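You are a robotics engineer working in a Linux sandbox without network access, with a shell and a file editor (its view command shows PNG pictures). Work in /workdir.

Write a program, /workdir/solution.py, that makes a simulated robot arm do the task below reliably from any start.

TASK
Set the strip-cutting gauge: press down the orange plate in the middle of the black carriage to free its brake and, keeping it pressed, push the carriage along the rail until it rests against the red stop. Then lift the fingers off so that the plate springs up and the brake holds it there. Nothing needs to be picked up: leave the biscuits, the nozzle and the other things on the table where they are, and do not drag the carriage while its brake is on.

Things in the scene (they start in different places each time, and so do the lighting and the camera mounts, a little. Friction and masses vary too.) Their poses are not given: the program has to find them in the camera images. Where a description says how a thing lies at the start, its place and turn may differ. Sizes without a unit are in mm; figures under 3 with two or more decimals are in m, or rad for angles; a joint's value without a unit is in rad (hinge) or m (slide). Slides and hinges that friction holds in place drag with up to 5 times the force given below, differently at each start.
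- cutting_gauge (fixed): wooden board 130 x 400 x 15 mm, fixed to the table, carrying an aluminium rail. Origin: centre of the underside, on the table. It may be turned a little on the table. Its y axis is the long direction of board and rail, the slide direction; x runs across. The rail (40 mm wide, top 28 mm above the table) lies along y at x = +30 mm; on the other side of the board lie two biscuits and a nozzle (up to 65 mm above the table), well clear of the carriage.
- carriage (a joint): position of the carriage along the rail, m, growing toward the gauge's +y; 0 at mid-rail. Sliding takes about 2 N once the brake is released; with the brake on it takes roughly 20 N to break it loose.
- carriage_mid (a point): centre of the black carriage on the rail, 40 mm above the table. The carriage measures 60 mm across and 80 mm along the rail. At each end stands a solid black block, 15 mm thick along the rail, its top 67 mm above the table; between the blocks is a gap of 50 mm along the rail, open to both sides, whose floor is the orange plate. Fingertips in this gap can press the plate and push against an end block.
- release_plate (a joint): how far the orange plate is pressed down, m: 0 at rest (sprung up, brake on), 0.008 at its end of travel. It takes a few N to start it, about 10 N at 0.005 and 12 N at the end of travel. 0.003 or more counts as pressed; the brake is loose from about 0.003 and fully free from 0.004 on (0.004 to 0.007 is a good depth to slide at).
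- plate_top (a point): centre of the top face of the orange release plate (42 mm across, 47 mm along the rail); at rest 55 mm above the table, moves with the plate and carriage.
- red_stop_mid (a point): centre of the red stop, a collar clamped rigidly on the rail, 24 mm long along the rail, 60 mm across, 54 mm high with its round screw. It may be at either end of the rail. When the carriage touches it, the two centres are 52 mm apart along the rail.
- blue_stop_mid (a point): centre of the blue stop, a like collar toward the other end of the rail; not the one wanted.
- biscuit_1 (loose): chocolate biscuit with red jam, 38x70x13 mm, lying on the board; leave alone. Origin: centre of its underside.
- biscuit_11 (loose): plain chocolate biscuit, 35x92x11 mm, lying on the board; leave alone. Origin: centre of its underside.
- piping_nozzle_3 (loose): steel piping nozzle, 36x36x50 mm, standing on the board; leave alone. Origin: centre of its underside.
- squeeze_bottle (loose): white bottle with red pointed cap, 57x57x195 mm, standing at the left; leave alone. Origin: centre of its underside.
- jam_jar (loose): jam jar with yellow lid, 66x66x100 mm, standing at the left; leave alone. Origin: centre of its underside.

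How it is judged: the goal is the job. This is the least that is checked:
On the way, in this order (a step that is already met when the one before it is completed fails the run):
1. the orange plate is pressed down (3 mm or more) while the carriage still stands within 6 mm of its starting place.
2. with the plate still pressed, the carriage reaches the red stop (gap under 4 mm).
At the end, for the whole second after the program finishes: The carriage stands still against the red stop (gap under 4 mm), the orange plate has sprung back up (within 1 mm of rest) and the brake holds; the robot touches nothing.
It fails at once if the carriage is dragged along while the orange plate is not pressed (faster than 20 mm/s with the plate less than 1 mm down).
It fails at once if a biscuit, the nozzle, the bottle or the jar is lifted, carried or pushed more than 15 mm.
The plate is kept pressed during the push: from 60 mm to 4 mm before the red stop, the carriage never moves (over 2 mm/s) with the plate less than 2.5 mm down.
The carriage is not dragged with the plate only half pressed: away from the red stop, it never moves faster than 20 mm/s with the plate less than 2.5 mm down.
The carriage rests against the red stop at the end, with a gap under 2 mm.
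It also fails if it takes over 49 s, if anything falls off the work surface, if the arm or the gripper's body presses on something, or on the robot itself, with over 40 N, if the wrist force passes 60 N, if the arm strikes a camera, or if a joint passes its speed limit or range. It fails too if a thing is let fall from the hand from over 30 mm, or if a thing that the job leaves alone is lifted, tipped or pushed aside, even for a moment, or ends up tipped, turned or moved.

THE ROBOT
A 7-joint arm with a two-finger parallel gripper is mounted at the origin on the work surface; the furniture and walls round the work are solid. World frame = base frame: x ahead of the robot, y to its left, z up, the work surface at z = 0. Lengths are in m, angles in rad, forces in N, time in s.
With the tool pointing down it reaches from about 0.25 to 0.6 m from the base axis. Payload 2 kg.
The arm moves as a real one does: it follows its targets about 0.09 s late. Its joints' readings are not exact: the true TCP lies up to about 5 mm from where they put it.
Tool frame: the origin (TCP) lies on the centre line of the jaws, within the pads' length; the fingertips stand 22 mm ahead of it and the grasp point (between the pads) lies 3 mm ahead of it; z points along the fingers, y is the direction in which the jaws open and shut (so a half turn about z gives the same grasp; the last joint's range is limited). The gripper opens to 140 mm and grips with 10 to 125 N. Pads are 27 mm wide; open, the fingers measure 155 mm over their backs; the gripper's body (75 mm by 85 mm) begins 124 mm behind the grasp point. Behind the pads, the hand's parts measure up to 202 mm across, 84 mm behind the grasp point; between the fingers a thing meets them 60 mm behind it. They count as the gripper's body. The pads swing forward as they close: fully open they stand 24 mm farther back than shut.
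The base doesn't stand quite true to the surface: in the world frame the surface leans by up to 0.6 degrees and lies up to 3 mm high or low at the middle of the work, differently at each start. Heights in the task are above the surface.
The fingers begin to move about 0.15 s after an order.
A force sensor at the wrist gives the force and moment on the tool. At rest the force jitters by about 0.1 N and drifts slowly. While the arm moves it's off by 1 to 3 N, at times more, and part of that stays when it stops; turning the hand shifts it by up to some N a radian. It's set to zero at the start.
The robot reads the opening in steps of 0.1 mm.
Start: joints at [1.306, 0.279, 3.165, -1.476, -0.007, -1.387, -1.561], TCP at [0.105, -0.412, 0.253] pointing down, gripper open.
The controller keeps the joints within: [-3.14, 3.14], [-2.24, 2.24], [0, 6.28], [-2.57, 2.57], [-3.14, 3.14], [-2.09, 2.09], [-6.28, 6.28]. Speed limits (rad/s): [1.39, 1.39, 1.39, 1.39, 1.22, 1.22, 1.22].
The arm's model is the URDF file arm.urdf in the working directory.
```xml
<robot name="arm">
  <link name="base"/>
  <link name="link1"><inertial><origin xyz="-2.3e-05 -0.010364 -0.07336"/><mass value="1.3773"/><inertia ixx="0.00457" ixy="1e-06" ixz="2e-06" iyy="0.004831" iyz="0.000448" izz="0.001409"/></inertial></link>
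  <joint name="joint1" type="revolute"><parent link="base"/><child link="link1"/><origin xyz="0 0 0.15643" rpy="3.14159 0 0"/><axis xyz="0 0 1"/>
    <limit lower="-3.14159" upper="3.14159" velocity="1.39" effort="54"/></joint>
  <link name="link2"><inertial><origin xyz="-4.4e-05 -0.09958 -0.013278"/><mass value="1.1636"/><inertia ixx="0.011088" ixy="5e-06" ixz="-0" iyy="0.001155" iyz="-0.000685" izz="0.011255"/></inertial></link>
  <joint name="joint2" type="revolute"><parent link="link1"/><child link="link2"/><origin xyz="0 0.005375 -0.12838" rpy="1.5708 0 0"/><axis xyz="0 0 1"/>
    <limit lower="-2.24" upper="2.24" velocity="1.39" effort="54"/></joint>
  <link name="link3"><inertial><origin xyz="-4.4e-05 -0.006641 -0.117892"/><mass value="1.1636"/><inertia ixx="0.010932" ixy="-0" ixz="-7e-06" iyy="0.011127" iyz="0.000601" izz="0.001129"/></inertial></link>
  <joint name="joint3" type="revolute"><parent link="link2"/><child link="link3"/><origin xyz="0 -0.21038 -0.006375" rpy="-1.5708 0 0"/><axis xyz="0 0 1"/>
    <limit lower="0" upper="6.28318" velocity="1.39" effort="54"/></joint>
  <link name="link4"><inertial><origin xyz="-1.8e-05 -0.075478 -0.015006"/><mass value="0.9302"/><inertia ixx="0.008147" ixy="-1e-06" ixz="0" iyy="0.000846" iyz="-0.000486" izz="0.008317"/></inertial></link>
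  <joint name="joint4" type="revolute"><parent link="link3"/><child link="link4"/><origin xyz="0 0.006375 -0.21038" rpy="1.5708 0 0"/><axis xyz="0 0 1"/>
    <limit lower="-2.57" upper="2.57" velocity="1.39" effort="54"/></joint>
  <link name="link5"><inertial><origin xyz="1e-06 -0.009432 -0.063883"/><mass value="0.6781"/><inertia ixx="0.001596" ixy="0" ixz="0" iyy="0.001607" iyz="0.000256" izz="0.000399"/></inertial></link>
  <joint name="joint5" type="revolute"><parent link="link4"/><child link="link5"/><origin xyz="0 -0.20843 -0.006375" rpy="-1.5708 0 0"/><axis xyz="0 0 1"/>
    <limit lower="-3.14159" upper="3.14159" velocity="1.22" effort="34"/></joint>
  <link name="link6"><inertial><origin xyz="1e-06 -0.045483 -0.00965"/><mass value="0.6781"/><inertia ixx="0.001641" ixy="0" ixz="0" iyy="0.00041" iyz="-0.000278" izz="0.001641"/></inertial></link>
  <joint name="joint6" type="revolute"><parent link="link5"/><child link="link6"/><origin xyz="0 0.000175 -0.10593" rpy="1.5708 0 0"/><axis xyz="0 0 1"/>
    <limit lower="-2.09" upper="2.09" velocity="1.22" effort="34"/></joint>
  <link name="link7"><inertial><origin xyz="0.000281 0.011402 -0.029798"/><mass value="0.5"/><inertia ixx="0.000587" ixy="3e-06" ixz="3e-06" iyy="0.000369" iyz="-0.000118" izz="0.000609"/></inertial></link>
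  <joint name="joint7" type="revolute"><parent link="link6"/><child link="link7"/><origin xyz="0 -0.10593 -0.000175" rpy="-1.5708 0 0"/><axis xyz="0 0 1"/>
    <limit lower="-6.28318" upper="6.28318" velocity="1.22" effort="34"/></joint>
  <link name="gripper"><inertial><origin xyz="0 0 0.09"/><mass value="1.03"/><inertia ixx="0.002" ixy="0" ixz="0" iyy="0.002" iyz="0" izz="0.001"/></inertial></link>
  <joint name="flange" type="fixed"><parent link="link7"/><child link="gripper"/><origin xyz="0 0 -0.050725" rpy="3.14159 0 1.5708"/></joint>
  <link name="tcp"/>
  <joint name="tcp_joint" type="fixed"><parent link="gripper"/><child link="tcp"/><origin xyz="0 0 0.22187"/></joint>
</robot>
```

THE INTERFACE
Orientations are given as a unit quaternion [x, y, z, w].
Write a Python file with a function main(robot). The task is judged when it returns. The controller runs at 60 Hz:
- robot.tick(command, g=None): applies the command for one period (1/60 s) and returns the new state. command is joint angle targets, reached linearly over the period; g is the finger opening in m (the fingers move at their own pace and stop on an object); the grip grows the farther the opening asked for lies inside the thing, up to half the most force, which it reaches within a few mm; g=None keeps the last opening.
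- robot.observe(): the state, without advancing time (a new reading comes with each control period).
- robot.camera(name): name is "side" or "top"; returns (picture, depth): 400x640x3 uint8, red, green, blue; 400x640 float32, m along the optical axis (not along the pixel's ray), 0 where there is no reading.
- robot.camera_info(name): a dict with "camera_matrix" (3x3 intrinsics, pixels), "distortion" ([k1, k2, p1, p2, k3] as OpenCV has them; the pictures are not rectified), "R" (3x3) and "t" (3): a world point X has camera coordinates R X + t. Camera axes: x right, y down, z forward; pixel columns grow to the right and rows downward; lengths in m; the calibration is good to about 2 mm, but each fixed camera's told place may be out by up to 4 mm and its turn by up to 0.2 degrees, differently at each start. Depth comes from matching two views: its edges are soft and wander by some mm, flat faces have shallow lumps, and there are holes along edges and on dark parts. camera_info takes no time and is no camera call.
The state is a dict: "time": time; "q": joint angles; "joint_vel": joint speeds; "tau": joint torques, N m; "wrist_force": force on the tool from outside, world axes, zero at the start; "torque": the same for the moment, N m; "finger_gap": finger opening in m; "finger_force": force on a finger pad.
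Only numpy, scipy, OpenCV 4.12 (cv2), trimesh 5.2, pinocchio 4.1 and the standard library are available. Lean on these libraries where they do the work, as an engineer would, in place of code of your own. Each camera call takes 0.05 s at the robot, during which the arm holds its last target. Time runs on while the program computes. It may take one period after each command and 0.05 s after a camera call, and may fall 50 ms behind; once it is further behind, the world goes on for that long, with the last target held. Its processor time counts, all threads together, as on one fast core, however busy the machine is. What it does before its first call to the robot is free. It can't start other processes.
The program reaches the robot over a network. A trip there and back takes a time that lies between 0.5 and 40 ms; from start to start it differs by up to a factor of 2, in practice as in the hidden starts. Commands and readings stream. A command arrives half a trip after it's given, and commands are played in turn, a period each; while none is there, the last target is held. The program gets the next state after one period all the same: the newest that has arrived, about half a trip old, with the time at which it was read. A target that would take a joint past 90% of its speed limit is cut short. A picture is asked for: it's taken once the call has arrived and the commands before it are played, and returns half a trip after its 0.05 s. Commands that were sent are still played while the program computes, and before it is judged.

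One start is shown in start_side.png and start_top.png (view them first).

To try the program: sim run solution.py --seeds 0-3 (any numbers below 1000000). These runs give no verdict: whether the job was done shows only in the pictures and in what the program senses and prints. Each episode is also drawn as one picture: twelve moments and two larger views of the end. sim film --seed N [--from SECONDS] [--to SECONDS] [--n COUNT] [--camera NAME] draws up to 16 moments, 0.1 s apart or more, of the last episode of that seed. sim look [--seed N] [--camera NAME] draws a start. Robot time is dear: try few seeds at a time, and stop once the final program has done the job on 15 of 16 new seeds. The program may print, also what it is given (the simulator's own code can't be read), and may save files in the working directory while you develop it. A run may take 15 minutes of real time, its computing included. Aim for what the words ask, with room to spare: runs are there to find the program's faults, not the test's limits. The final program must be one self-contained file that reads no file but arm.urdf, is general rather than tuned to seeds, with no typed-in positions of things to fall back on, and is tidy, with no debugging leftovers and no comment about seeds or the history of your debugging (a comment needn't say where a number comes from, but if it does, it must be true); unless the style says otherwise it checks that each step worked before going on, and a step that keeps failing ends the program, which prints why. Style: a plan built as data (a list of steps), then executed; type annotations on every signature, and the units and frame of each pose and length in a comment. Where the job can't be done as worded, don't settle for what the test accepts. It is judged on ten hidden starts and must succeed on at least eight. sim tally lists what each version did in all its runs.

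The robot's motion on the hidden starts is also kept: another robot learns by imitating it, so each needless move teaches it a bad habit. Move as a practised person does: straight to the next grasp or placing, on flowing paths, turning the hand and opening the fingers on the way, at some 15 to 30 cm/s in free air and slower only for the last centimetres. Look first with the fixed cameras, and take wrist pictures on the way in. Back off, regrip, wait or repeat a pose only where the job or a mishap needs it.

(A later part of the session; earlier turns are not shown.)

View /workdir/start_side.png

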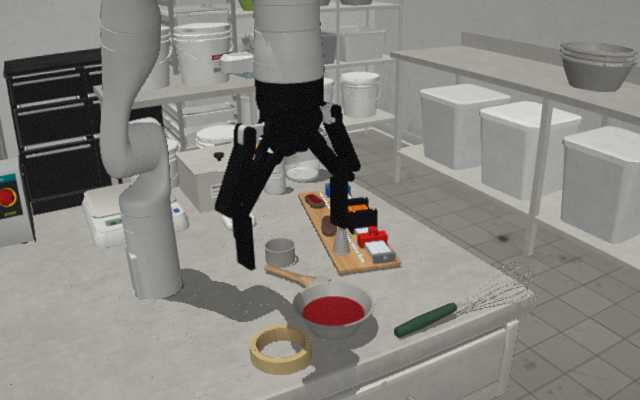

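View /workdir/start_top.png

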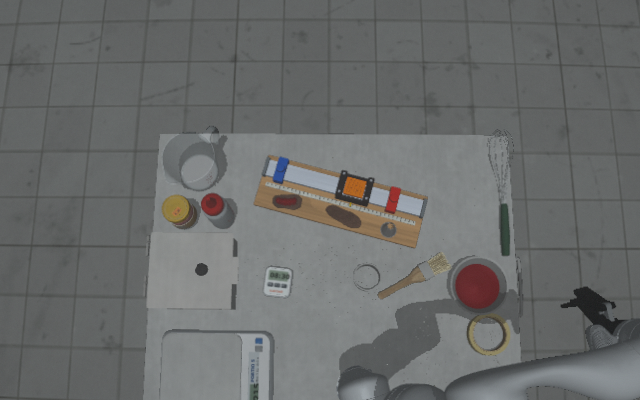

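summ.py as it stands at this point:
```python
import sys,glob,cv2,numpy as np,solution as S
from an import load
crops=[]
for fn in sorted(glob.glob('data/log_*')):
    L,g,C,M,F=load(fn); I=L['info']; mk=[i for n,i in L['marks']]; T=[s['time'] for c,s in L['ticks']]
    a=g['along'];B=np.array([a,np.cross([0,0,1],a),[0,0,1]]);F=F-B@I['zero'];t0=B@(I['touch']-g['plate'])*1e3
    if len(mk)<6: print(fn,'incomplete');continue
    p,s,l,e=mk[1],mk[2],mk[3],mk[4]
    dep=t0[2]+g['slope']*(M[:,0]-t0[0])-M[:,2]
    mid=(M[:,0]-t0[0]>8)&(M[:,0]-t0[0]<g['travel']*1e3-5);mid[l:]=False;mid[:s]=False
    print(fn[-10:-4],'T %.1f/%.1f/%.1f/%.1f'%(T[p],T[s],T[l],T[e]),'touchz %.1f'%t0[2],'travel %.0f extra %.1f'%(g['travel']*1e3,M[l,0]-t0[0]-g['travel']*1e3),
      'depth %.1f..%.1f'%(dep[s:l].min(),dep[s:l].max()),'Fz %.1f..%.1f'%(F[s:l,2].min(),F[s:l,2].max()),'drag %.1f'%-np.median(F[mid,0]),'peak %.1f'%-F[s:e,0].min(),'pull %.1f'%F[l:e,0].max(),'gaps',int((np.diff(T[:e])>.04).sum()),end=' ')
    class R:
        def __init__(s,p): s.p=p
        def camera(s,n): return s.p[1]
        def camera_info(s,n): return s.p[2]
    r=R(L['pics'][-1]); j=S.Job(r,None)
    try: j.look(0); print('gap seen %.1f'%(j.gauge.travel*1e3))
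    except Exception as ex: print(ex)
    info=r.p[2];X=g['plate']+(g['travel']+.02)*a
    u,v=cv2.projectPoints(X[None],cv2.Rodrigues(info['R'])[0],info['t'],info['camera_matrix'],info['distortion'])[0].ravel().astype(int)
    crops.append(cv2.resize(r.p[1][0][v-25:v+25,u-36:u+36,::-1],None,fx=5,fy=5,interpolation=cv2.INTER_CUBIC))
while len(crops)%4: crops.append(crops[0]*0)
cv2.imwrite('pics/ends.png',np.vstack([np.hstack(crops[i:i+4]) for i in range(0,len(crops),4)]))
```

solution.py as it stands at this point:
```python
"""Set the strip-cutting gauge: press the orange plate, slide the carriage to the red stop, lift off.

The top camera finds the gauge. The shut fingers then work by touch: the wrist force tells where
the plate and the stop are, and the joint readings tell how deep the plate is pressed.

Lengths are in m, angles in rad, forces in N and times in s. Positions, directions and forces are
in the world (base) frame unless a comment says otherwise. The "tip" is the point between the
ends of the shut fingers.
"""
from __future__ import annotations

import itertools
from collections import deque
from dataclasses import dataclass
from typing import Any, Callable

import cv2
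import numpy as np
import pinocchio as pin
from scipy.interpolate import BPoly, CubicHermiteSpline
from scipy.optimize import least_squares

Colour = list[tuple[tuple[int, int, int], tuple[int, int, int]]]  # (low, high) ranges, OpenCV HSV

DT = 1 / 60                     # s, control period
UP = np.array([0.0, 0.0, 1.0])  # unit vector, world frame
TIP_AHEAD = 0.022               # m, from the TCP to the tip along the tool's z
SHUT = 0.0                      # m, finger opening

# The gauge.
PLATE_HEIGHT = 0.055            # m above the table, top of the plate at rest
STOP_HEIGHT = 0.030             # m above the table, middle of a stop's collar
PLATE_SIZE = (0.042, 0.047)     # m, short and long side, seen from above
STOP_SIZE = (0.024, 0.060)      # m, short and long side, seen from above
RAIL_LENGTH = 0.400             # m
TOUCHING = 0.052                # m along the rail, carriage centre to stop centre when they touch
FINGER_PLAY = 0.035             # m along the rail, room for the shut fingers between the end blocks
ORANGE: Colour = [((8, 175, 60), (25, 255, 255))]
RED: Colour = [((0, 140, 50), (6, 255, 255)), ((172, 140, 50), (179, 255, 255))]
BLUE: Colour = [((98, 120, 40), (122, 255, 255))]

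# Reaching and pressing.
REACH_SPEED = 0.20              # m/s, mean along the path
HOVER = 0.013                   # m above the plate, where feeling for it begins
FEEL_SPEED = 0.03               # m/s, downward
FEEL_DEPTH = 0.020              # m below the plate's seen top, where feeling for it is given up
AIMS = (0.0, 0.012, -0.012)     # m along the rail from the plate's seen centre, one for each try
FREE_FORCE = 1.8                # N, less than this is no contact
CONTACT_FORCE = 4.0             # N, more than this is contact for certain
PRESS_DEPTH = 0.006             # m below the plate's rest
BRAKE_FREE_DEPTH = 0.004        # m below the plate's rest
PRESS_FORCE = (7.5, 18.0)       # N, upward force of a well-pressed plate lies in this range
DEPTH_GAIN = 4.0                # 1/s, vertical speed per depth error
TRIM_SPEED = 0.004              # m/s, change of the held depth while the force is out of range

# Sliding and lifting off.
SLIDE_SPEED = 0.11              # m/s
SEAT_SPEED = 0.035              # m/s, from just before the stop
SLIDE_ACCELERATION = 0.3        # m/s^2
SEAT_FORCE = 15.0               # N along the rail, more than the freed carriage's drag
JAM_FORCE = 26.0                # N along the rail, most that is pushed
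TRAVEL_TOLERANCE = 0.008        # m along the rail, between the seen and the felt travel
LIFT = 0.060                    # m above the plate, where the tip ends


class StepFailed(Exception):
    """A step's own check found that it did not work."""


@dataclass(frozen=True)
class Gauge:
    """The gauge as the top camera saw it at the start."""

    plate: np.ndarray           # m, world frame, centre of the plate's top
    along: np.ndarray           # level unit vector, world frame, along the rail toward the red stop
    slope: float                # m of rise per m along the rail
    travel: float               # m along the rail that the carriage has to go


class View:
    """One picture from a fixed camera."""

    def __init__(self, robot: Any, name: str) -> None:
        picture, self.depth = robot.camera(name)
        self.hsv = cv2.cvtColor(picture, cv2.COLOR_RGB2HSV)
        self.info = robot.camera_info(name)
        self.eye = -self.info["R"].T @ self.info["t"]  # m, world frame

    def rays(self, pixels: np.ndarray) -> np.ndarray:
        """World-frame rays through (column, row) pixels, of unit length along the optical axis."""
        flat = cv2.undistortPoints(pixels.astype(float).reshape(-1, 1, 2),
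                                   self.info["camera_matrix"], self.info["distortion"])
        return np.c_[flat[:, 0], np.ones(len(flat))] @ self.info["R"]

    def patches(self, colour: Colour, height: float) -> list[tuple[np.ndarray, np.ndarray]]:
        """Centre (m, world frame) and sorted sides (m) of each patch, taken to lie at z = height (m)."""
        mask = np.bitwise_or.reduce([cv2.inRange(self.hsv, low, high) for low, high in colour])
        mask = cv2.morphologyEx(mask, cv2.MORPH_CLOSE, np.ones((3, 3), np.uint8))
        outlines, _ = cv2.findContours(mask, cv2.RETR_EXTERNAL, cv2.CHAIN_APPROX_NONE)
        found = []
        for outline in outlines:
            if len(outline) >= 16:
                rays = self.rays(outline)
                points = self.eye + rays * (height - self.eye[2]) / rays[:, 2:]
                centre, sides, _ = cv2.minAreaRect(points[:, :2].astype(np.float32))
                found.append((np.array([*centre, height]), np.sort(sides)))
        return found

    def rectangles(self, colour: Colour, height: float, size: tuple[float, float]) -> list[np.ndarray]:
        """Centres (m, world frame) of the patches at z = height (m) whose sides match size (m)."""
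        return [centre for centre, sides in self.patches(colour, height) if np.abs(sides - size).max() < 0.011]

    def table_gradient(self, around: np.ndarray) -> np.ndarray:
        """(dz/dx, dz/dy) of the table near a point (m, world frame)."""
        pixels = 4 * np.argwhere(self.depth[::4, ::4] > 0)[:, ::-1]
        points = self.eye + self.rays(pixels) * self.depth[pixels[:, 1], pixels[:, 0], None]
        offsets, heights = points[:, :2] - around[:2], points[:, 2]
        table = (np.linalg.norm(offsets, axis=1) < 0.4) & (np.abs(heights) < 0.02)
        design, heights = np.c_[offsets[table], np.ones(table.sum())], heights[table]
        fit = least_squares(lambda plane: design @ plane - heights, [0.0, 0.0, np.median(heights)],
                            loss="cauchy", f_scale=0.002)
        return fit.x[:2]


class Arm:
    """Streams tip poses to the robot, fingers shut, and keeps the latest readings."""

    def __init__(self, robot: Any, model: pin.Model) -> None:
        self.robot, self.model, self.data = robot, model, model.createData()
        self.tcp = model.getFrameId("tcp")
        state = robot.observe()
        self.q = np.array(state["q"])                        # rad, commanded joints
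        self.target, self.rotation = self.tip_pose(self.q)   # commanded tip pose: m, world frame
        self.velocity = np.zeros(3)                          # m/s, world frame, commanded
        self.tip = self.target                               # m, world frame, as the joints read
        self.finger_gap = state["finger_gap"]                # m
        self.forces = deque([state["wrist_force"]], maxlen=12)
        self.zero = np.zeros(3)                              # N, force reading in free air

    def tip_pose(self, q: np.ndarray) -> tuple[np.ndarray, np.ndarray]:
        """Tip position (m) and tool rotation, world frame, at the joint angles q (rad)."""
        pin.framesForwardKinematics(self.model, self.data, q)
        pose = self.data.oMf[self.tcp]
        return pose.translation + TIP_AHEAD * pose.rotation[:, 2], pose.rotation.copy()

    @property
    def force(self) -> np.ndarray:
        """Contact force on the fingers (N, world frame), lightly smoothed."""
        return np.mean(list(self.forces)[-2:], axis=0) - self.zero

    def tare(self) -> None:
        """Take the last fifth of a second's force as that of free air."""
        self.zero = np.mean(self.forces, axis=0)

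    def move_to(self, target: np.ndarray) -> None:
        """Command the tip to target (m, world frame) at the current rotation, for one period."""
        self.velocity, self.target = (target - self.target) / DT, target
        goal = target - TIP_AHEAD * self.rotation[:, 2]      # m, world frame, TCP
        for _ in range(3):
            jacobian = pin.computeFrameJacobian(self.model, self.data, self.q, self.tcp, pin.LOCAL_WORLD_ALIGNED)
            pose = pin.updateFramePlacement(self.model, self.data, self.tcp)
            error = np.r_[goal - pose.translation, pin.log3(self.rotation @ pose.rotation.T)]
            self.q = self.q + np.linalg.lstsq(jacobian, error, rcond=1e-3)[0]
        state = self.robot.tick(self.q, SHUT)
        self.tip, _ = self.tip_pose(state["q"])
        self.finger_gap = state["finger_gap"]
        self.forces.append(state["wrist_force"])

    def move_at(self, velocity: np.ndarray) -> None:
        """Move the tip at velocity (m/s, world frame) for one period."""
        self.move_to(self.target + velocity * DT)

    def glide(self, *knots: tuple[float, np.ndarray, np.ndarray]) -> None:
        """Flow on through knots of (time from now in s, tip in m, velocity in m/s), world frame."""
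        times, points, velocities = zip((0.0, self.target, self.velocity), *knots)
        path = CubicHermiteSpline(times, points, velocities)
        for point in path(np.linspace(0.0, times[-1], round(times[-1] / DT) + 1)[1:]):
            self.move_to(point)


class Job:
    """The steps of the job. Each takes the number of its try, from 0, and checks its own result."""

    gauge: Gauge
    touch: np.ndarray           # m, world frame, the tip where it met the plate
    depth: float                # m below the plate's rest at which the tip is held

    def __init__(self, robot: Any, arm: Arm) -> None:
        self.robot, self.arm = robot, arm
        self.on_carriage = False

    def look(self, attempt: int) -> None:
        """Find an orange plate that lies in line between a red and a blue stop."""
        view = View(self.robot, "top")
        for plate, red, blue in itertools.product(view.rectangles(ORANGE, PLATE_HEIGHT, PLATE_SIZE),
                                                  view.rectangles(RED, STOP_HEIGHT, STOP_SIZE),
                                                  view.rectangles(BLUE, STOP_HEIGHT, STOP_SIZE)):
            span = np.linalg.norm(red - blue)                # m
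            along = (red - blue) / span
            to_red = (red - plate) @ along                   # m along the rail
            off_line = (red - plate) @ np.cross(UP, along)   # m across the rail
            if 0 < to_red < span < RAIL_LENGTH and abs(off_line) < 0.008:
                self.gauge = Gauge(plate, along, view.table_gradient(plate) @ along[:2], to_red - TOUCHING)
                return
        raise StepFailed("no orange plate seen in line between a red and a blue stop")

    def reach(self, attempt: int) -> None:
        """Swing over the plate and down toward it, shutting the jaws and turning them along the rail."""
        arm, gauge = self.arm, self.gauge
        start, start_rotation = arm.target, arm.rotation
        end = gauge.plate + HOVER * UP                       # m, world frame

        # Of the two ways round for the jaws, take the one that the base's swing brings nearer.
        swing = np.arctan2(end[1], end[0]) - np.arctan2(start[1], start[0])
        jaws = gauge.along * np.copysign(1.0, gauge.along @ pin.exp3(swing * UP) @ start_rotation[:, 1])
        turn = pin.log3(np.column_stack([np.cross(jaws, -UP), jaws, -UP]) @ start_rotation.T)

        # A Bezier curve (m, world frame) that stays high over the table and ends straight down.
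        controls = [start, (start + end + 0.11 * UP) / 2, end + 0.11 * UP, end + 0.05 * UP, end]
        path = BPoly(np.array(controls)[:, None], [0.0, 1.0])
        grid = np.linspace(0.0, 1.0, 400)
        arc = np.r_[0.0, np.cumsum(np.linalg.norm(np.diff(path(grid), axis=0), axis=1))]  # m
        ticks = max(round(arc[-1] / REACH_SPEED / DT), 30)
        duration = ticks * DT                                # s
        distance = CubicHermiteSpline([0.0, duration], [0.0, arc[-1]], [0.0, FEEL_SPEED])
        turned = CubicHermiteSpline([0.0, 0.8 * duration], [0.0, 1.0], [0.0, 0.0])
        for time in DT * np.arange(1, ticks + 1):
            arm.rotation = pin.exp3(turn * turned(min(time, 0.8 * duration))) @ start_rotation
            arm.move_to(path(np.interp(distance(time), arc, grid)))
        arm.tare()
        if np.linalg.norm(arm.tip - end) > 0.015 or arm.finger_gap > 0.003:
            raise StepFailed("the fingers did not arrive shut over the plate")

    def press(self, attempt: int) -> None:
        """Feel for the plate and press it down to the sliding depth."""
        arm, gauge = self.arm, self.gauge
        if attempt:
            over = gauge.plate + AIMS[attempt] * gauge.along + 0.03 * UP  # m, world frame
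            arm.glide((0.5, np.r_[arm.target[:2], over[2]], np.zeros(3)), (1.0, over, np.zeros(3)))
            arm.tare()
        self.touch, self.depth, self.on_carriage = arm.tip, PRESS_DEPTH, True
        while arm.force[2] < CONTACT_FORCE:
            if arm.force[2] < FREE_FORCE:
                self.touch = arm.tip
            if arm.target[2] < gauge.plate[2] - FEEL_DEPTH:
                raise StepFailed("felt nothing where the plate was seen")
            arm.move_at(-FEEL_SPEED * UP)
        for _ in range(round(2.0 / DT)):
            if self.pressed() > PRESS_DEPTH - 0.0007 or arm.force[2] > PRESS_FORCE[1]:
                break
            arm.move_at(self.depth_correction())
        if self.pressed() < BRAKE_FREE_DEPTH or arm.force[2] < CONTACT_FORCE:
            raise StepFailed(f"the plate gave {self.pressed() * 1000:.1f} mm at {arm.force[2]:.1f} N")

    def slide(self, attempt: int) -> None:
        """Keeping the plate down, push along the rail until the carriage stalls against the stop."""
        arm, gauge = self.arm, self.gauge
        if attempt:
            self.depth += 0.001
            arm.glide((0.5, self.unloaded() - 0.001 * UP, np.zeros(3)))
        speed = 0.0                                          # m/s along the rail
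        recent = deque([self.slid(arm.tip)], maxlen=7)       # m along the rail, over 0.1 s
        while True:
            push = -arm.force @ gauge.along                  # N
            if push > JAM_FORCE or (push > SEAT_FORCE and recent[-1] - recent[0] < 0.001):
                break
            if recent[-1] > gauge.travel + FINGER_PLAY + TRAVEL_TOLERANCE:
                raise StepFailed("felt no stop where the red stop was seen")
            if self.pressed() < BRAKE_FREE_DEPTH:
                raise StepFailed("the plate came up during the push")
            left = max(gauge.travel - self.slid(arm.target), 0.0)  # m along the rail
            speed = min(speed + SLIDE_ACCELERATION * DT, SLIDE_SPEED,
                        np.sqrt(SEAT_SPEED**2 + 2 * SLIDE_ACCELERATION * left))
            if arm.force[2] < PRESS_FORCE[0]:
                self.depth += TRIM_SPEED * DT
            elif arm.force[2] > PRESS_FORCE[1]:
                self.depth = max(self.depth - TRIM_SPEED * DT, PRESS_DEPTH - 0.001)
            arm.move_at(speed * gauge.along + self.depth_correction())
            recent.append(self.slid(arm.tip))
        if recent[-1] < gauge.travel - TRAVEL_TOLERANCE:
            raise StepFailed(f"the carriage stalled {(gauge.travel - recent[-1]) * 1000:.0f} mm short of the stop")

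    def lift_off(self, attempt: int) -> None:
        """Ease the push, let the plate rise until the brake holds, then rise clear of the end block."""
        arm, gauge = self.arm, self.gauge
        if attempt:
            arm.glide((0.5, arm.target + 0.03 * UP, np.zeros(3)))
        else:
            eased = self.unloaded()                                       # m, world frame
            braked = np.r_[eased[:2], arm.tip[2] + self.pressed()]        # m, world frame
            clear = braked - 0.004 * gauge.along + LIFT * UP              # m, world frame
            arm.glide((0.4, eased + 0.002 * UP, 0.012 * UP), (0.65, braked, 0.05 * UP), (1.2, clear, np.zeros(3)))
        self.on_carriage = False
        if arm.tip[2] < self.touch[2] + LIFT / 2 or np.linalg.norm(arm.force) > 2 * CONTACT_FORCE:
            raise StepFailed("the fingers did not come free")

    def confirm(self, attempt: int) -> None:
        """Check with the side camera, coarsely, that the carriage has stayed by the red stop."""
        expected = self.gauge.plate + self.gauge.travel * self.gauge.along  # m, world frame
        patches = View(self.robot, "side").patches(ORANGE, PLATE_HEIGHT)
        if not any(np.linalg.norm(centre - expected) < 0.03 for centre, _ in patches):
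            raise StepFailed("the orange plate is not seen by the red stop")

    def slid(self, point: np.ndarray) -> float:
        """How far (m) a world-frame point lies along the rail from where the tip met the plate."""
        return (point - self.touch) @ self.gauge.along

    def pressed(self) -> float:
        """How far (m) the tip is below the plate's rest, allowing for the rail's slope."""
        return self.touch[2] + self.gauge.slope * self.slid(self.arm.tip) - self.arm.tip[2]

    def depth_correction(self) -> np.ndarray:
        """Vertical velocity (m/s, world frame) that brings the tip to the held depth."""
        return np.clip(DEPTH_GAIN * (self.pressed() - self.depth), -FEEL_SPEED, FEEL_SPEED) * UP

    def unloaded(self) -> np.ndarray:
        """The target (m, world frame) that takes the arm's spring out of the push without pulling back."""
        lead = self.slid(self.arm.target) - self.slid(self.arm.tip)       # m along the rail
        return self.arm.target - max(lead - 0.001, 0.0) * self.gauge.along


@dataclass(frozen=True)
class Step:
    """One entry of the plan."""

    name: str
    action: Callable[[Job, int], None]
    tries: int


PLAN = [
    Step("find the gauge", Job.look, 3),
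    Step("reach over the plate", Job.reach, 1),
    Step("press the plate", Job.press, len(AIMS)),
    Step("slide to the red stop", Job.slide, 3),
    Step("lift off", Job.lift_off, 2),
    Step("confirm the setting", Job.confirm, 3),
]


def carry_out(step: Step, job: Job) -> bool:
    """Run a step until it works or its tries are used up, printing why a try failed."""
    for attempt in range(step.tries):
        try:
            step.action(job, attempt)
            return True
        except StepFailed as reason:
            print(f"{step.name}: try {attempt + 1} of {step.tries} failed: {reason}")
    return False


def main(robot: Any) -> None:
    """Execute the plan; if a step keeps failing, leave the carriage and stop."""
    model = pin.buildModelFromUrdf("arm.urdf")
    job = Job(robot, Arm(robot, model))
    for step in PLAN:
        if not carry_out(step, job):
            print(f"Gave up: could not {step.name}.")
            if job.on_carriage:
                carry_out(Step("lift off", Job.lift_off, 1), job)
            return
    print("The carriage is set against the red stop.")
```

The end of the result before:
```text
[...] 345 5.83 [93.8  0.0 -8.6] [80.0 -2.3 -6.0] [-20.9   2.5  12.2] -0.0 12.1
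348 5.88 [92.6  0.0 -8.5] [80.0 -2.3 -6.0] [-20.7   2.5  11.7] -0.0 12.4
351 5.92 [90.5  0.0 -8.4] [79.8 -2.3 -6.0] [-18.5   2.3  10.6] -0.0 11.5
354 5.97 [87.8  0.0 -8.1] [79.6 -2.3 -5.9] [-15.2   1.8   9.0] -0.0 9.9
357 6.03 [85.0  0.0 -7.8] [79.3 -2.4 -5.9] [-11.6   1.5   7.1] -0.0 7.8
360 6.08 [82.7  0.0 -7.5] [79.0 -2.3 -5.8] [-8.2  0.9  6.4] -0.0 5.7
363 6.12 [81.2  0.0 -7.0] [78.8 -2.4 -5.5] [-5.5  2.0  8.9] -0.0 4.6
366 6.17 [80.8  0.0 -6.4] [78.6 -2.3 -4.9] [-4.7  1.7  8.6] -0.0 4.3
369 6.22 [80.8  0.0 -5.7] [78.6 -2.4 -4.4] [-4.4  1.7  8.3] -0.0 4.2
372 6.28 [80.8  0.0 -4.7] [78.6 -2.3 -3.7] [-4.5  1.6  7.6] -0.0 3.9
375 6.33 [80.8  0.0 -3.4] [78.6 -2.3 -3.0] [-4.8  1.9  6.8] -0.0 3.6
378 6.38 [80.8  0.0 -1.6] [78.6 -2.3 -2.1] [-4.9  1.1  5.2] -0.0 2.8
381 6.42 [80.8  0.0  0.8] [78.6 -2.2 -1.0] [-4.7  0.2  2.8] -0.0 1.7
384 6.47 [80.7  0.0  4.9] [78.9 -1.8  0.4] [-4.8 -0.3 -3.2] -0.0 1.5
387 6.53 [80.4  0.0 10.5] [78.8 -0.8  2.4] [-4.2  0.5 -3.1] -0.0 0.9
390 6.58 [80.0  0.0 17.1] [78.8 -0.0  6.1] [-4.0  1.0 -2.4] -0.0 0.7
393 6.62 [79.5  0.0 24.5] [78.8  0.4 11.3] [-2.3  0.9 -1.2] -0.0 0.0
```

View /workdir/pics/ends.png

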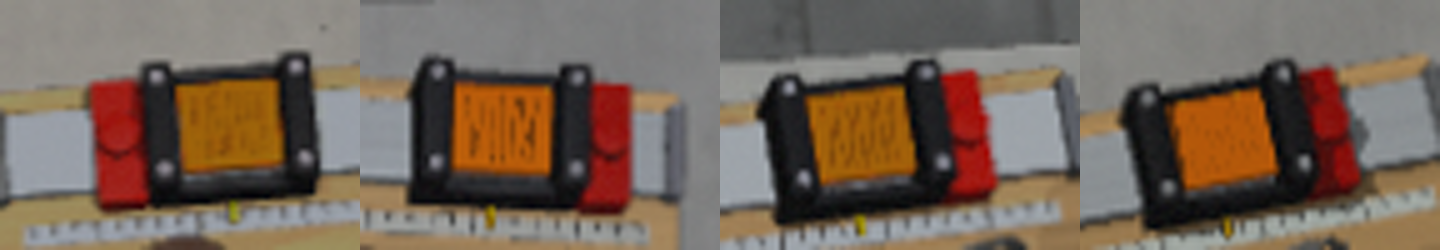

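```bash
cd /workdir; python3 - <<'E'
import re
s=open('summ.py').read()
s=s.replace("""    try: j.look(0); print('gap seen %.1f'%(j.gauge.travel*1e3))
    except Exception as ex: print(ex)
""","""    X=g['plate']+g['travel']*a
    pl=min(S.View(r,'top').patches(S.ORANGE,.055),key=lambda c:np.linalg.norm(c[0]-X))
    Q=np.array([c for c,_ in L['ticks'][:e]]);vq=(abs(np.diff(Q,axis=0))*60/[1.39,1.39,1.39,1.39,1.22,1.22,1.22]).max()
    sv=min(np.linalg.norm(c-X) for c,_ in S.View(R([p for p in L['pics'] if p[0]=='side'][0]),'side').patches(S.ORANGE,.055))
    print('short %.1f'%((X-pl[0])@a*1e3),'vq %.2f'%vq,'side %.0f'%(sv*1e3))
""")
open('summ.py','w').write(s)
E
python3 summ.py
for s in $(seq 20 43); do sim look --seed $s --camera top; done | tail -2; python3 -c "
import cv2;print(cv2.imread('pics/look_1.png').shape)"
```

```text
039869 T 3.0/4.0/5.8/7.0 touchz -0.8 travel 60 extra 19.5 depth 5.4..6.3 Fz 8.8..11.7 drag 5.8 peak 18.7 pull 1.1 gaps 0 short 0.4 vq 0.41 side 7
040267 T 3.2/4.3/6.5/7.7 touchz -0.0 travel 111 extra 16.1 depth 5.4..6.1 Fz 8.8..13.3 drag 7.9 peak 17.6 pull 0.4 gaps 0 short -0.3 vq 0.40 side 12
041083 T 3.1/4.1/6.2/7.5 touchz 3.7 travel 102 extra 18.9 depth 5.4..6.3 Fz 9.4..13.6 drag 5.2 peak 17.3 pull 1.2 gaps 0 short 0.7 vq 0.38 side 3
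041871 T 3.1/4.1/6.1/7.4 touchz -0.3 travel 91 extra 19.2 depth 5.4..6.2 Fz 9.1..13.8 drag 2.8 peak 17.9 pull 0.9 gaps 0 short 0.3 vq 0.40 side 8
picture: /workdir/pics/look_24.png
picture: /workdir/pics/look_25.png
(400, 640, 3)
```

```bash
cd /workdir; cat > t2.py <<'E'
import pickle,glob,numpy as np,solution as S,cv2
np.set_printoptions(precision=3,suppress=True)
d=pickle.load(open(sorted(glob.glob('data/cap_*'))[2],'rb'))
class R:
    def __init__(s,im): s.im=im
    def camera(s,n): return s.im,d['top'][0][1]
    def camera_info(s,n): return d['top_info']
cr=[]
for i in range(2,26):
    im=cv2.imread(f'pics/look_{i}.png');cr.append(im[110:290,160:480]);r=R(im[...,::-1].copy());j=S.Job(r,None)
    v=S.View(r,'top')
    try:
        j.look(0);g=j.gauge
        err=[min(np.abs(s-z).max() for c,s in v.patches(col,h))*1e3 for col,h,z in((S.ORANGE,.055,S.PLATE_SIZE),(S.RED,.03,S.STOP_SIZE),(S.BLUE,.03,S.STOP_SIZE))]
        I=d['top_info'];u,w=cv2.projectPoints(g.plate[None],cv2.Rodrigues(I['R'])[0],I['t'],I['camera_matrix'],I['distortion'])[0].ravel().astype(int)
        print(i+18,g.plate,g.along,'%.3f'%g.travel,np.array(err).round(1),[len(v.rectangles(c,h,z)) for c,h,z in((S.ORANGE,.055,S.PLATE_SIZE),(S.RED,.03,S.STOP_SIZE),(S.BLUE,.03,S.STOP_SIZE))],np.median(v.hsv[w-6:w+6,u-6:u+6].reshape(-1,3),0))
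    except Exception as e: print(i+18,e)
cv2.imwrite('pics/many.png',np.vstack([np.hstack(cr[i:i+4]) for i in range(0,24,4)]))
E
python3 t2.py
mkdir -p old; mv data/log_* old/
(cat solution.py tail.py; cat <<'E'
def INJECT(job):
    g=job.gauge; job.gauge=Gauge(g.plate+0.023*g.along,g.along,g.slope,g.travel)
E
) > dev_inj.py; sim run dev_inj.py --seeds 6;  python3 summ.py
```

View /workdir/pics/many.png

```text
20 [ 0.508 -0.002  0.055] [0.204 0.979 0.   ] 0.091 [1.2 3.8 0.9] [1, 1, 1] [ 15. 239. 162.]
21 [ 0.483 -0.013  0.055] [0.271 0.963 0.   ] 0.126 [1.2 2.5 2.1] [1, 1, 1] [ 15. 212. 159.]
22 [ 0.468 -0.06   0.055] [0.268 0.963 0.   ] 0.120 [0.7 2.6 2. ] [1, 1, 1] [ 19. 239. 159.]
23 [0.485 0.127 0.055] [-0.015 -1.     0.   ] 0.087 [1.2 1.3 2.5] [1, 1, 1] [ 13. 237. 142.]
24 [ 0.471 -0.107  0.055] [-0.212 -0.977  0.   ] 0.052 [1.4 1.  3.7] [1, 1, 1] [ 20.5 234.  133. ]
25 [ 0.554 -0.05   0.055] [-0.013 -1.     0.   ] 0.116 [3.9 1.6 2.6] [1, 1, 1] [ 13. 218. 164.]
26 [ 0.543 -0.026  0.055] [0.066 0.998 0.   ] 0.091 [0.3 2.5 3.2] [1, 1, 1] [ 15. 227. 158.]
27 [0.491 0.004 0.055] [-0.196 -0.981  0.   ] 0.086 [0.8 3.2 3.1] [1, 1, 1] [ 15. 238. 150.]
28 [ 0.565 -0.054  0.055] [ 0.061 -0.998  0.   ] 0.055 [1.6 3.8 5.3] [1, 1, 1] [ 16.  237.5 159.5]
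29 [0.449 0.023 0.055] [ 0.204 -0.979  0.   ] 0.119 [1.3 3.4 2. ] [1, 1, 1] [ 14. 239. 163.]
30 [0.463 0.036 0.055] [-0.115  0.993  0.   ] 0.111 [2.  1.7 2.2] [1, 1, 1] [ 15. 238. 152.]
31 [0.498 0.02  0.055] [ 0.067 -0.998  0.   ] 0.083 [1.1 2.1 2.7] [1, 1, 1] [ 18. 199. 151.]
32 [0.476 0.047 0.055] [-0.362  0.932  0.   ] 0.091 [1.5 2.  3.3] [1, 1, 1] [ 20. 236. 131.]
33 [0.457 0.003 0.055] [ 0.086 -0.996  0.   ] 0.080 [0.7 2.  2.7] [1, 1, 1] [ 17. 239. 159.]
34 [ 0.515 -0.071  0.055] [0.049 0.999 0.   ] 0.122 [2.5 2.3 2.4] [1, 1, 1] [ 15. 194. 152.]
35 [ 0.514 -0.045  0.055] [-0.166  0.986  0.   ] 0.073 [2.  1.3 0.4] [1, 1, 1] [ 12.  197.5 150. ]
36 [0.469 0.065 0.055] [ 0.153 -0.988  0.   ] 0.128 [1.2 0.9 1.8] [1, 1, 1] [ 17. 213. 149.]
37 [ 0.519 -0.096  0.055] [ 0.064 -0.998  0.   ] 0.090 [0.6 3.1 3.7] [1, 1, 1] [ 17. 237. 144.]
38 [ 0.461 -0.048  0.055] [0.004 1.    0.   ] 0.060 [2.2 1.8 0.7] [1, 1, 1] [ 17. 213. 139.]
39 [0.494 0.006 0.055] [0.157 0.988 0.   ] 0.117 [1.  3.2 3.3] [1, 1, 1] [ 15. 239. 161.]
40 [ 0.503 -0.075  0.055] [0.043 0.999 0.   ] 0.133 [2.5 2.6 1.5] [1, 1, 1] [ 14. 214. 154.]
41 [ 0.45  -0.039  0.055] [0.162 0.987 0.   ] 0.085 [1.5 3.3 3.4] [1, 1, 1] [ 14. 203. 146.]
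42 [ 0.452 -0.037  0.055] [-0.266 -0.964  0.   ] 0.108 [4.6 1.9 1.2] [1, 1, 1] [ 15. 179. 147.]
43 [ 0.495 -0.102  0.055] [-0.129 -0.992  0.   ] 0.080 [1.1 3.4 3.5] [1, 2, 1] [ 17. 239. 160.]
seed 6: ran (13.44 s)
  peaks (forces smoothed over 0.04 s; joint_speed as a share of its limit): {'wrist_N': 23.98, 'joint_speed': 0.79}
  printed:
    press the plate: try 1 of 3 failed: the plate gave 0.6 mm at 20.8 N
    press the plate: try 2 of 3 failed: the plate gave 0.8 mm at 19.8 N
    The carriage is set against the red stop.
    /workdir/data/log_1799214162337.pkl
seed 6 drawn, picture: /workdir/pics/film_13_6.png
1 run
162337 T 3.1/7.4/9.0/10.2 touchz 2.2 travel 72 extra 9.1 depth 5.4..6.1 Fz 8.9..10.7 drag 7.0 peak 18.3 pull 1.1 gaps 0 short 22.9 vq 0.41 side 13
```

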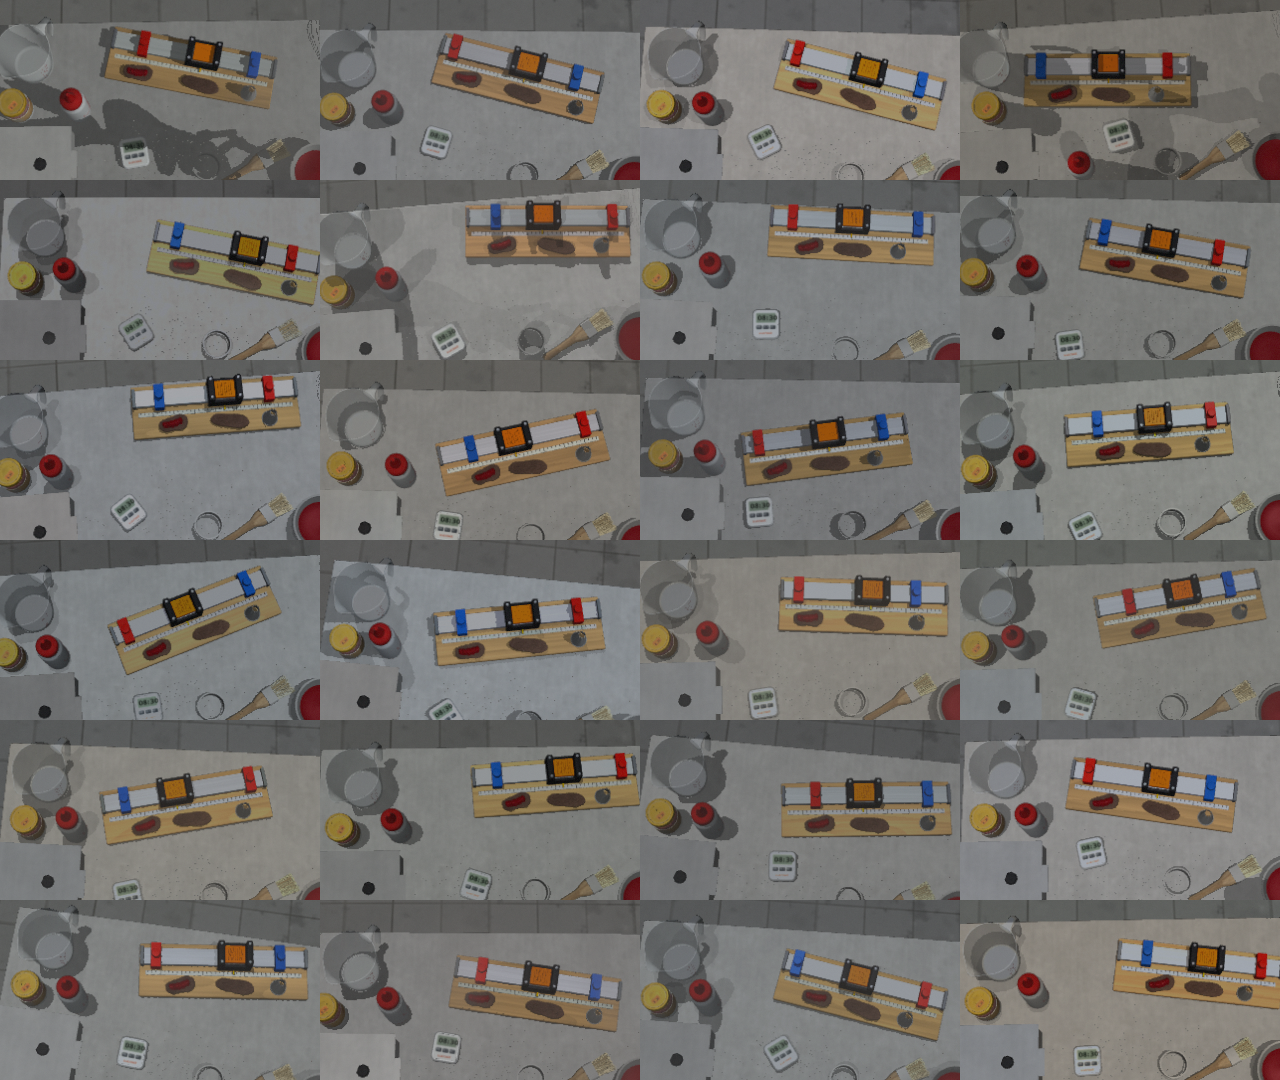

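```bash
cd /workdir; python3 - <<'E'
s=open('solution.py').read()
s=s.replace('''Colour = list[tuple[tuple[int, int, int], tuple[int, int, int]]]  # (low, high) ranges, OpenCV HSV
''','''Colour = list[tuple[int, int]]  # (lowest, highest) ranges of OpenCV hue
''')
a=s.index('ORANGE: Colour');b=s.index('\n# Reaching and')
s=s[:a]+'''ORANGE: Colour = [(8, 26)]
RED: Colour = [(0, 6), (170, 179)]
BLUE: Colour = [(98, 124)]
SATURATIONS = (190, 160, 130, 100)  # lower limits that are all tried, since glare pales the colours
'''+s[b:]
a=s.index('    def patches(');b=s.index('    def table_gradient')
s=s[:a]+'''    def outlines(self, colour: Colour) -> Iterator[np.ndarray]:
        """Pixel outlines of the patches of a colour, at each saturation limit."""
        for saturation in SATURATIONS:
            mask = np.bitwise_or.reduce([cv2.inRange(self.hsv, (low, saturation, 55), (high, 255, 255))
                                         for low, high in colour])
            mask = cv2.morphologyEx(mask, cv2.MORPH_CLOSE, np.ones((3, 3), np.uint8))
            outlines, _ = cv2.findContours(mask, cv2.RETR_EXTERNAL, cv2.CHAIN_APPROX_NONE)
            yield from (outline for outline in outlines if 24 <= len(outline) <= 200)

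    def rectangles(self, colour: Colour, height: float, size: tuple[float, float],
                   tolerance: float = 0.011) -> list[np.ndarray]:
        """Centres (m, world frame) of the patches at z = height (m), best match first.

        Only patches whose sides are within tolerance (m) of size (m) count.
        """
        found = []
        for outline in self.outlines(colour):
            rays = self.rays(outline)
            points = self.eye + rays * (height - self.eye[2]) / rays[:, 2:]
            centre, sides, _ = cv2.minAreaRect(points[:, :2].astype(np.float32))
            found.append((np.abs(np.sort(sides) - size).max(), *centre))
        return [np.array([x, y, height]) for misfit, x, y in sorted(found) if misfit < tolerance]

'''+s[b:]
s=s.replace('Any, Callable','Any, Callable, Iterator')
s=s.replace('''        patches = View(self.robot, "side").patches(ORANGE, PLATE_HEIGHT)
        if not any(np.linalg.norm(centre - expected) < 0.03 for centre, _ in patches):''','''        plates = View(self.robot, "side").rectangles(ORANGE, PLATE_HEIGHT, PLATE_SIZE, tolerance=0.03)
        if not any(np.linalg.norm(plate - expected) < 0.025 for plate in plates):''')
open('solution.py','w').write(s)
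s=open('summ.py').read()
s=s.replace("min(S.View(r,'top').patches(S.ORANGE,.055),key=lambda c:np.linalg.norm(c[0]-X))","[c for c in S.View(r,'top').rectangles(S.ORANGE,.055,S.PLATE_SIZE) if np.linalg.norm(c-X)<.1]")
s=s.replace("for c,_ in S.View(R([p for p in L['pics'] if p[0]=='side'][0]),'side').patches(S.ORANGE,.055))","for c in S.View(R([p for p in L['pics'] if p[0]=='side'][0]),'side').rectangles(S.ORANGE,.055,S.PLATE_SIZE,.03))")
s=s.replace("data/log_*')):","data/log_*' if len(sys.argv)<2 else sys.argv[1])):")
open('summ.py','w').write(s)
E
python3 summ.py 'old/log_*'
for s in $(seq 44 79); do sim look --seed $s --camera top; done | tail -1
cat > t2.py <<'E'
import pickle,glob,numpy as np,solution as S,cv2,time
np.set_printoptions(precision=3,suppress=True)
d=pickle.load(open(sorted(glob.glob('data/cap_*'))[2],'rb'))
class R:
    def __init__(s,im): s.im=im
    def camera(s,n): return s.im,d['top'][0][1]
    def camera_info(s,n): return d['top_info']
cr=[]
for i in range(2,62):
    im=cv2.imread(f'pics/look_{i}.png');cr.append(cv2.resize(im[100:340,130:490],None,fx=.7,fy=.7));rgb=im[...,::-1].copy()
    out=[]
    for f in (lambda x:x, lambda x:x+25, lambda x:x*.65, lambda x:x*1.4):
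        j=S.Job(R(np.clip(f(rgb.astype(float)),0,255).astype(np.uint8)),None)
        try: t=time.time();j.look(0);out.append(j.gauge);t=time.time()-t
        except Exception as e: out.append(None)
    g=out[0]
    print(i+18,g.plate[:2],g.along[:2],'%.3f'%g.travel,'%.0fms'%(t*1e3),[None if o is None else (round(float(np.linalg.norm(o.plate-g.plate))*1e3,1),round(float(o.travel-g.travel)*1e3,1)) for o in out[1:]])
cr=cr[24:]
cv2.imwrite('pics/many.png',np.vstack([np.hstack(cr[i:i+6]) for i in range(0,36,6)]))
E
python3 t2.py
```

View /workdir/pics/many.png

```text
039869 T 3.0/4.0/5.8/7.0 touchz -0.8 travel 60 extra 19.5 depth 5.4..6.3 Fz 8.8..11.7 drag 5.8 peak 18.7 pull 1.1 gaps 0 short 0.5 vq 0.41 side 4
040267 T 3.2/4.3/6.5/7.7 touchz -0.0 travel 111 extra 16.1 depth 5.4..6.1 Fz 8.8..13.3 drag 7.9 peak 17.6 pull 0.4 gaps 0 short -0.3 vq 0.40 side 12
041083 T 3.1/4.1/6.2/7.5 touchz 3.7 travel 102 extra 18.9 depth 5.4..6.3 Fz 9.4..13.6 drag 5.2 peak 17.3 pull 1.2 gaps 0 short 0.6 vq 0.38 side 0
041871 T 3.1/4.1/6.1/7.4 touchz -0.3 travel 91 extra 19.2 depth 5.4..6.2 Fz 9.1..13.8 drag 2.8 peak 17.9 pull 0.9 gaps 0 short 0.4 vq 0.40 side 8
picture: /workdir/pics/look_61.png
20 [ 0.508 -0.003] [0.199 0.98 ] 0.091 15ms [(0.2, 0.2), (1.1, -0.7), (0.0, 0.0)]
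21 [ 0.483 -0.013] [0.266 0.964] 0.126 14ms [(0.0, -0.1), (0.0, 0.2), (0.0, 0.0)]
22 [ 0.468 -0.06 ] [0.268 0.964] 0.119 14ms [(0.0, -0.0), (0.5, 0.4), (0.0, 0.0)]
23 [0.485 0.127] [-0.015 -1.   ] 0.087 14ms [(0.0, 0.0), (0.0, 0.0), (0.0, -0.0)]
24 [ 0.471 -0.107] [-0.218 -0.976] 0.052 15ms [(0.2, 0.1), (0.1, 1.2), (0.3, -0.5)]
25 [ 0.553 -0.05 ] [-0.004 -1.   ] 0.117 13ms [(0.1, 0.0), (0.4, 0.1), (0.0, 0.0)]
26 [ 0.543 -0.026] [0.072 0.997] 0.091 12ms [(0.0, -0.0), (1.5, -1.2), (0.0, 0.0)]
27 [0.491 0.004] [-0.202 -0.979] 0.087 13ms [(0.2, -0.0), (0.2, 0.4), (0.1, 0.2)]
28 [ 0.565 -0.054] [ 0.069 -0.998] 0.054 12ms [(0.4, 1.8), (1.1, 3.5), (0.0, 0.0)]
29 [0.449 0.023] [ 0.204 -0.979] 0.119 13ms [(0.4, 0.9), (0.2, 1.5), (0.4, -0.3)]
30 [0.463 0.036] [-0.112  0.994] 0.112 13ms [(0.0, -0.9), (0.8, -0.9), (0.1, 0.1)]
31 [0.498 0.02 ] [ 0.062 -0.998] 0.083 13ms [(0.0, 0.7), (0.3, 1.2), (0.0, -0.1)]
32 [0.476 0.047] [-0.363  0.932] 0.091 16ms [(0.5, 0.1), (0.2, -0.6), (0.4, -0.3)]
33 [0.457 0.003] [ 0.087 -0.996] 0.081 15ms [(0.3, 0.3), (0.7, 0.9), (0.3, -0.9)]
34 [ 0.515 -0.07 ] [0.044 0.999] 0.121 17ms [(0.1, 0.0), (0.0, 0.0), (0.0, 0.0)]
35 [ 0.514 -0.045] [-0.165  0.986] 0.073 13ms [(0.1, 0.8), (0.1, 0.8), (0.2, 0.2)]
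36 [0.469 0.065] [ 0.153 -0.988] 0.128 14ms [(0.0, -0.1), (0.0, 0.3), (0.0, 0.0)]
37 [ 0.519 -0.096] [ 0.062 -0.998] 0.089 15ms [(0.2, 0.9), (0.4, 1.0), (0.1, -0.1)]
38 [ 0.461 -0.048] [0.004 1.   ] 0.060 12ms [(0.8, -0.8), (0.8, -0.6), (0.2, 0.2)]
39 [0.494 0.006] [0.157 0.988] 0.117 16ms [(0.8, -0.9), (0.9, -0.3), (0.0, 0.0)]
40 [ 0.504 -0.076] [0.034 0.999] 0.133 13ms [(0.7, 0.3), (0.2, -0.4), (0.0, -0.0)]
41 [ 0.45 -0.04] [0.164 0.987] 0.086 17ms [(0.3, 0.5), (0.0, -0.1), (0.0, 0.0)]
42 [ 0.452 -0.037] [-0.267 -0.964] 0.108 13ms [(0.0, -0.0), (0.0, -0.2), (0.0, 0.0)]
43 [ 0.495 -0.103] [-0.127 -0.992] 0.080 17ms [(0.1, 1.3), (0.2, 1.3), (0.3, -0.3)]
44 [0.443 0.005] [ 0.27  -0.963] 0.106 13ms [(0.6, 1.9), (0.4, 3.0), (0.1, -0.1)]
45 [0.447 0.027] [-0.019  1.   ] 0.101 14ms [(0.0, 1.0), (0.1, 0.0), (1.2, 0.0)]
46 [ 0.524 -0.084] [-0.204 -0.979] 0.056 13ms [(0.6, 1.1), (0.4, 1.6), (0.1, -0.0)]
47 [0.51  0.054] [-0.098 -0.995] 0.124 12ms [(0.0, 0.4), (0.1, 0.5), (0.0, 0.0)]
48 [0.494 0.003] [-0.006  1.   ] 0.110 13ms [(0.5, 1.3), (1.2, -0.3), (1.4, 0.7)]
49 [0.458 0.021] [-0.068 -0.998] 0.118 12ms [(0.0, -0.0), (0.0, 0.9), (0.0, 0.0)]
50 [ 0.465 -0.011] [ 0.061 -0.998] 0.081 14ms [(0.1, 0.8), (0.7, -0.6), (0.1, 0.1)]
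51 [0.483 0.088] [-0.104  0.995] 0.066 16ms [(0.1, 0.3), (0.2, -0.1), (0.2, 0.0)]
52 [ 0.496 -0.065] [-0.098 -0.995] 0.047 15ms [(0.4, -0.3), (0.4, -0.3), (0.1, -0.1)]
53 [0.49  0.006] [-0.085  0.996] 0.090 14ms [(0.0, 0.6), (0.1, 0.4), (0.0, 0.0)]
54 [0.551 0.011] [-0.031  1.   ] 0.102 15ms [(0.0, -0.1), (0.0, -0.1), (0.0, 0.0)]
55 [ 0.479 -0.04 ] [0.059 0.998] 0.110 14ms [(0.9, 0.0), (0.5, -0.1), (0.0, -0.1)]
56 [ 0.546 -0.086] [ 0.127 -0.992] 0.078 13ms [(0.0, 0.6), (0.4, 2.1), (0.2, -0.1)]
57 [0.425 0.004] [0.005 1.   ] 0.050 14ms [(1.4, -0.8), (0.8, -0.9), (0.0, 0.0)]
58 [ 0.527 -0.023] [-0.074  0.997] 0.076 14ms [(0.3, -0.3), (0.2, -0.2), (0.0, -0.0)]
59 [ 0.483 -0.065] [0.283 0.959] 0.073 13ms [(0.4, -0.8), (0.5, -0.5), (0.3, -0.0)]
60 [0.479 0.023] [ 0.332 -0.943] 0.116 13ms [(0.4, -0.2), (0.2, -0.1), (0.2, -0.2)]
61 [ 0.498 -0.068] [-0.105  0.994] 0.106 14ms [(0.4, 0.1), (0.6, 0.3), (0.0, 0.2)]
62 [0.489 0.085] [0.281 0.96 ] 0.119 14ms [(0.2, 1.0), (0.2, 1.9), (0.0, 0.0)]
63 [ 0.488 -0.103] [-0.245 -0.97 ] 0.061 14ms [(0.0, 0.0), (0.1, -0.3), (0.0, 0.0)]
64 [ 0.434 -0.005] [0.239 0.971] 0.093 14ms [(0.5, -0.5), (0.5, -0.4), (0.0, 0.0)]
65 [ 0.468 -0.03 ] [-0.131  0.991] 0.094 14ms [(0.1, -0.0), (0.9, -0.9), (0.2, 0.1)]
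66 [0.537 0.077] [-0.003  1.   ] 0.095 14ms [(0.0, -0.0), (1.6, -1.2), (0.0, 0.0)]
67 [0.508 0.02 ] [ 0.043 -0.999] 0.088 16ms [(0.2, 0.4), (0.8, 0.5), (0.0, 0.0)]
68 [0.471 0.004] [-0.288 -0.958] 0.106 14ms [(0.1, -0.1), (0.4, -0.4), (0.0, -0.1)]
69 [0.471 0.004] [ 0.142 -0.99 ] 0.093 14ms [(0.0, -0.0), (0.1, 0.3), (0.0, 0.0)]
70 [ 0.486 -0.073] [ 0.262 -0.965] 0.080 14ms [(0.4, 0.2), (0.6, 0.6), (0.0, -0.1)]
71 [0.452 0.031] [-0.229  0.973] 0.060 14ms [(0.9, -1.0), (0.3, -0.0), (0.3, 0.1)]
72 [ 0.492 -0.089] [-0.292 -0.956] 0.065 12ms [(0.0, -0.0), (0.5, 0.0), (0.0, -0.4)]
73 [0.454 0.079] [-0.433  0.902] 0.055 15ms [(0.3, -0.2), (0.8, 0.3), (0.0, 0.0)]
74 [0.547 0.065] [0.019 1.   ] 0.068 13ms [(0.0, 0.0), (1.2, -1.2), (0.0, 0.0)]
75 [0.46  0.001] [ 0.487 -0.874] 0.093 15ms [(0.1, -0.8), (0.2, 0.9), (0.3, -1.6)]
76 [0.549 0.079] [-0.083  0.997] 0.094 14ms [(0.3, -0.2), (0.2, -0.4), (0.0, 0.0)]
77 [0.516 0.078] [ 0.112 -0.994] 0.068 14ms [(0.2, 0.2), (0.7, 0.5), (0.0, 0.0)]
78 [0.478 0.039] [ 0.17  -0.985] 0.093 15ms [(0.2, 0.1), (0.1, 0.6), (0.2, -0.3)]
79 [ 0.504 -0.025] [-0.061 -0.998] 0.063 13ms [None, (1.0, 0.2), (1.0, 0.3)]
```

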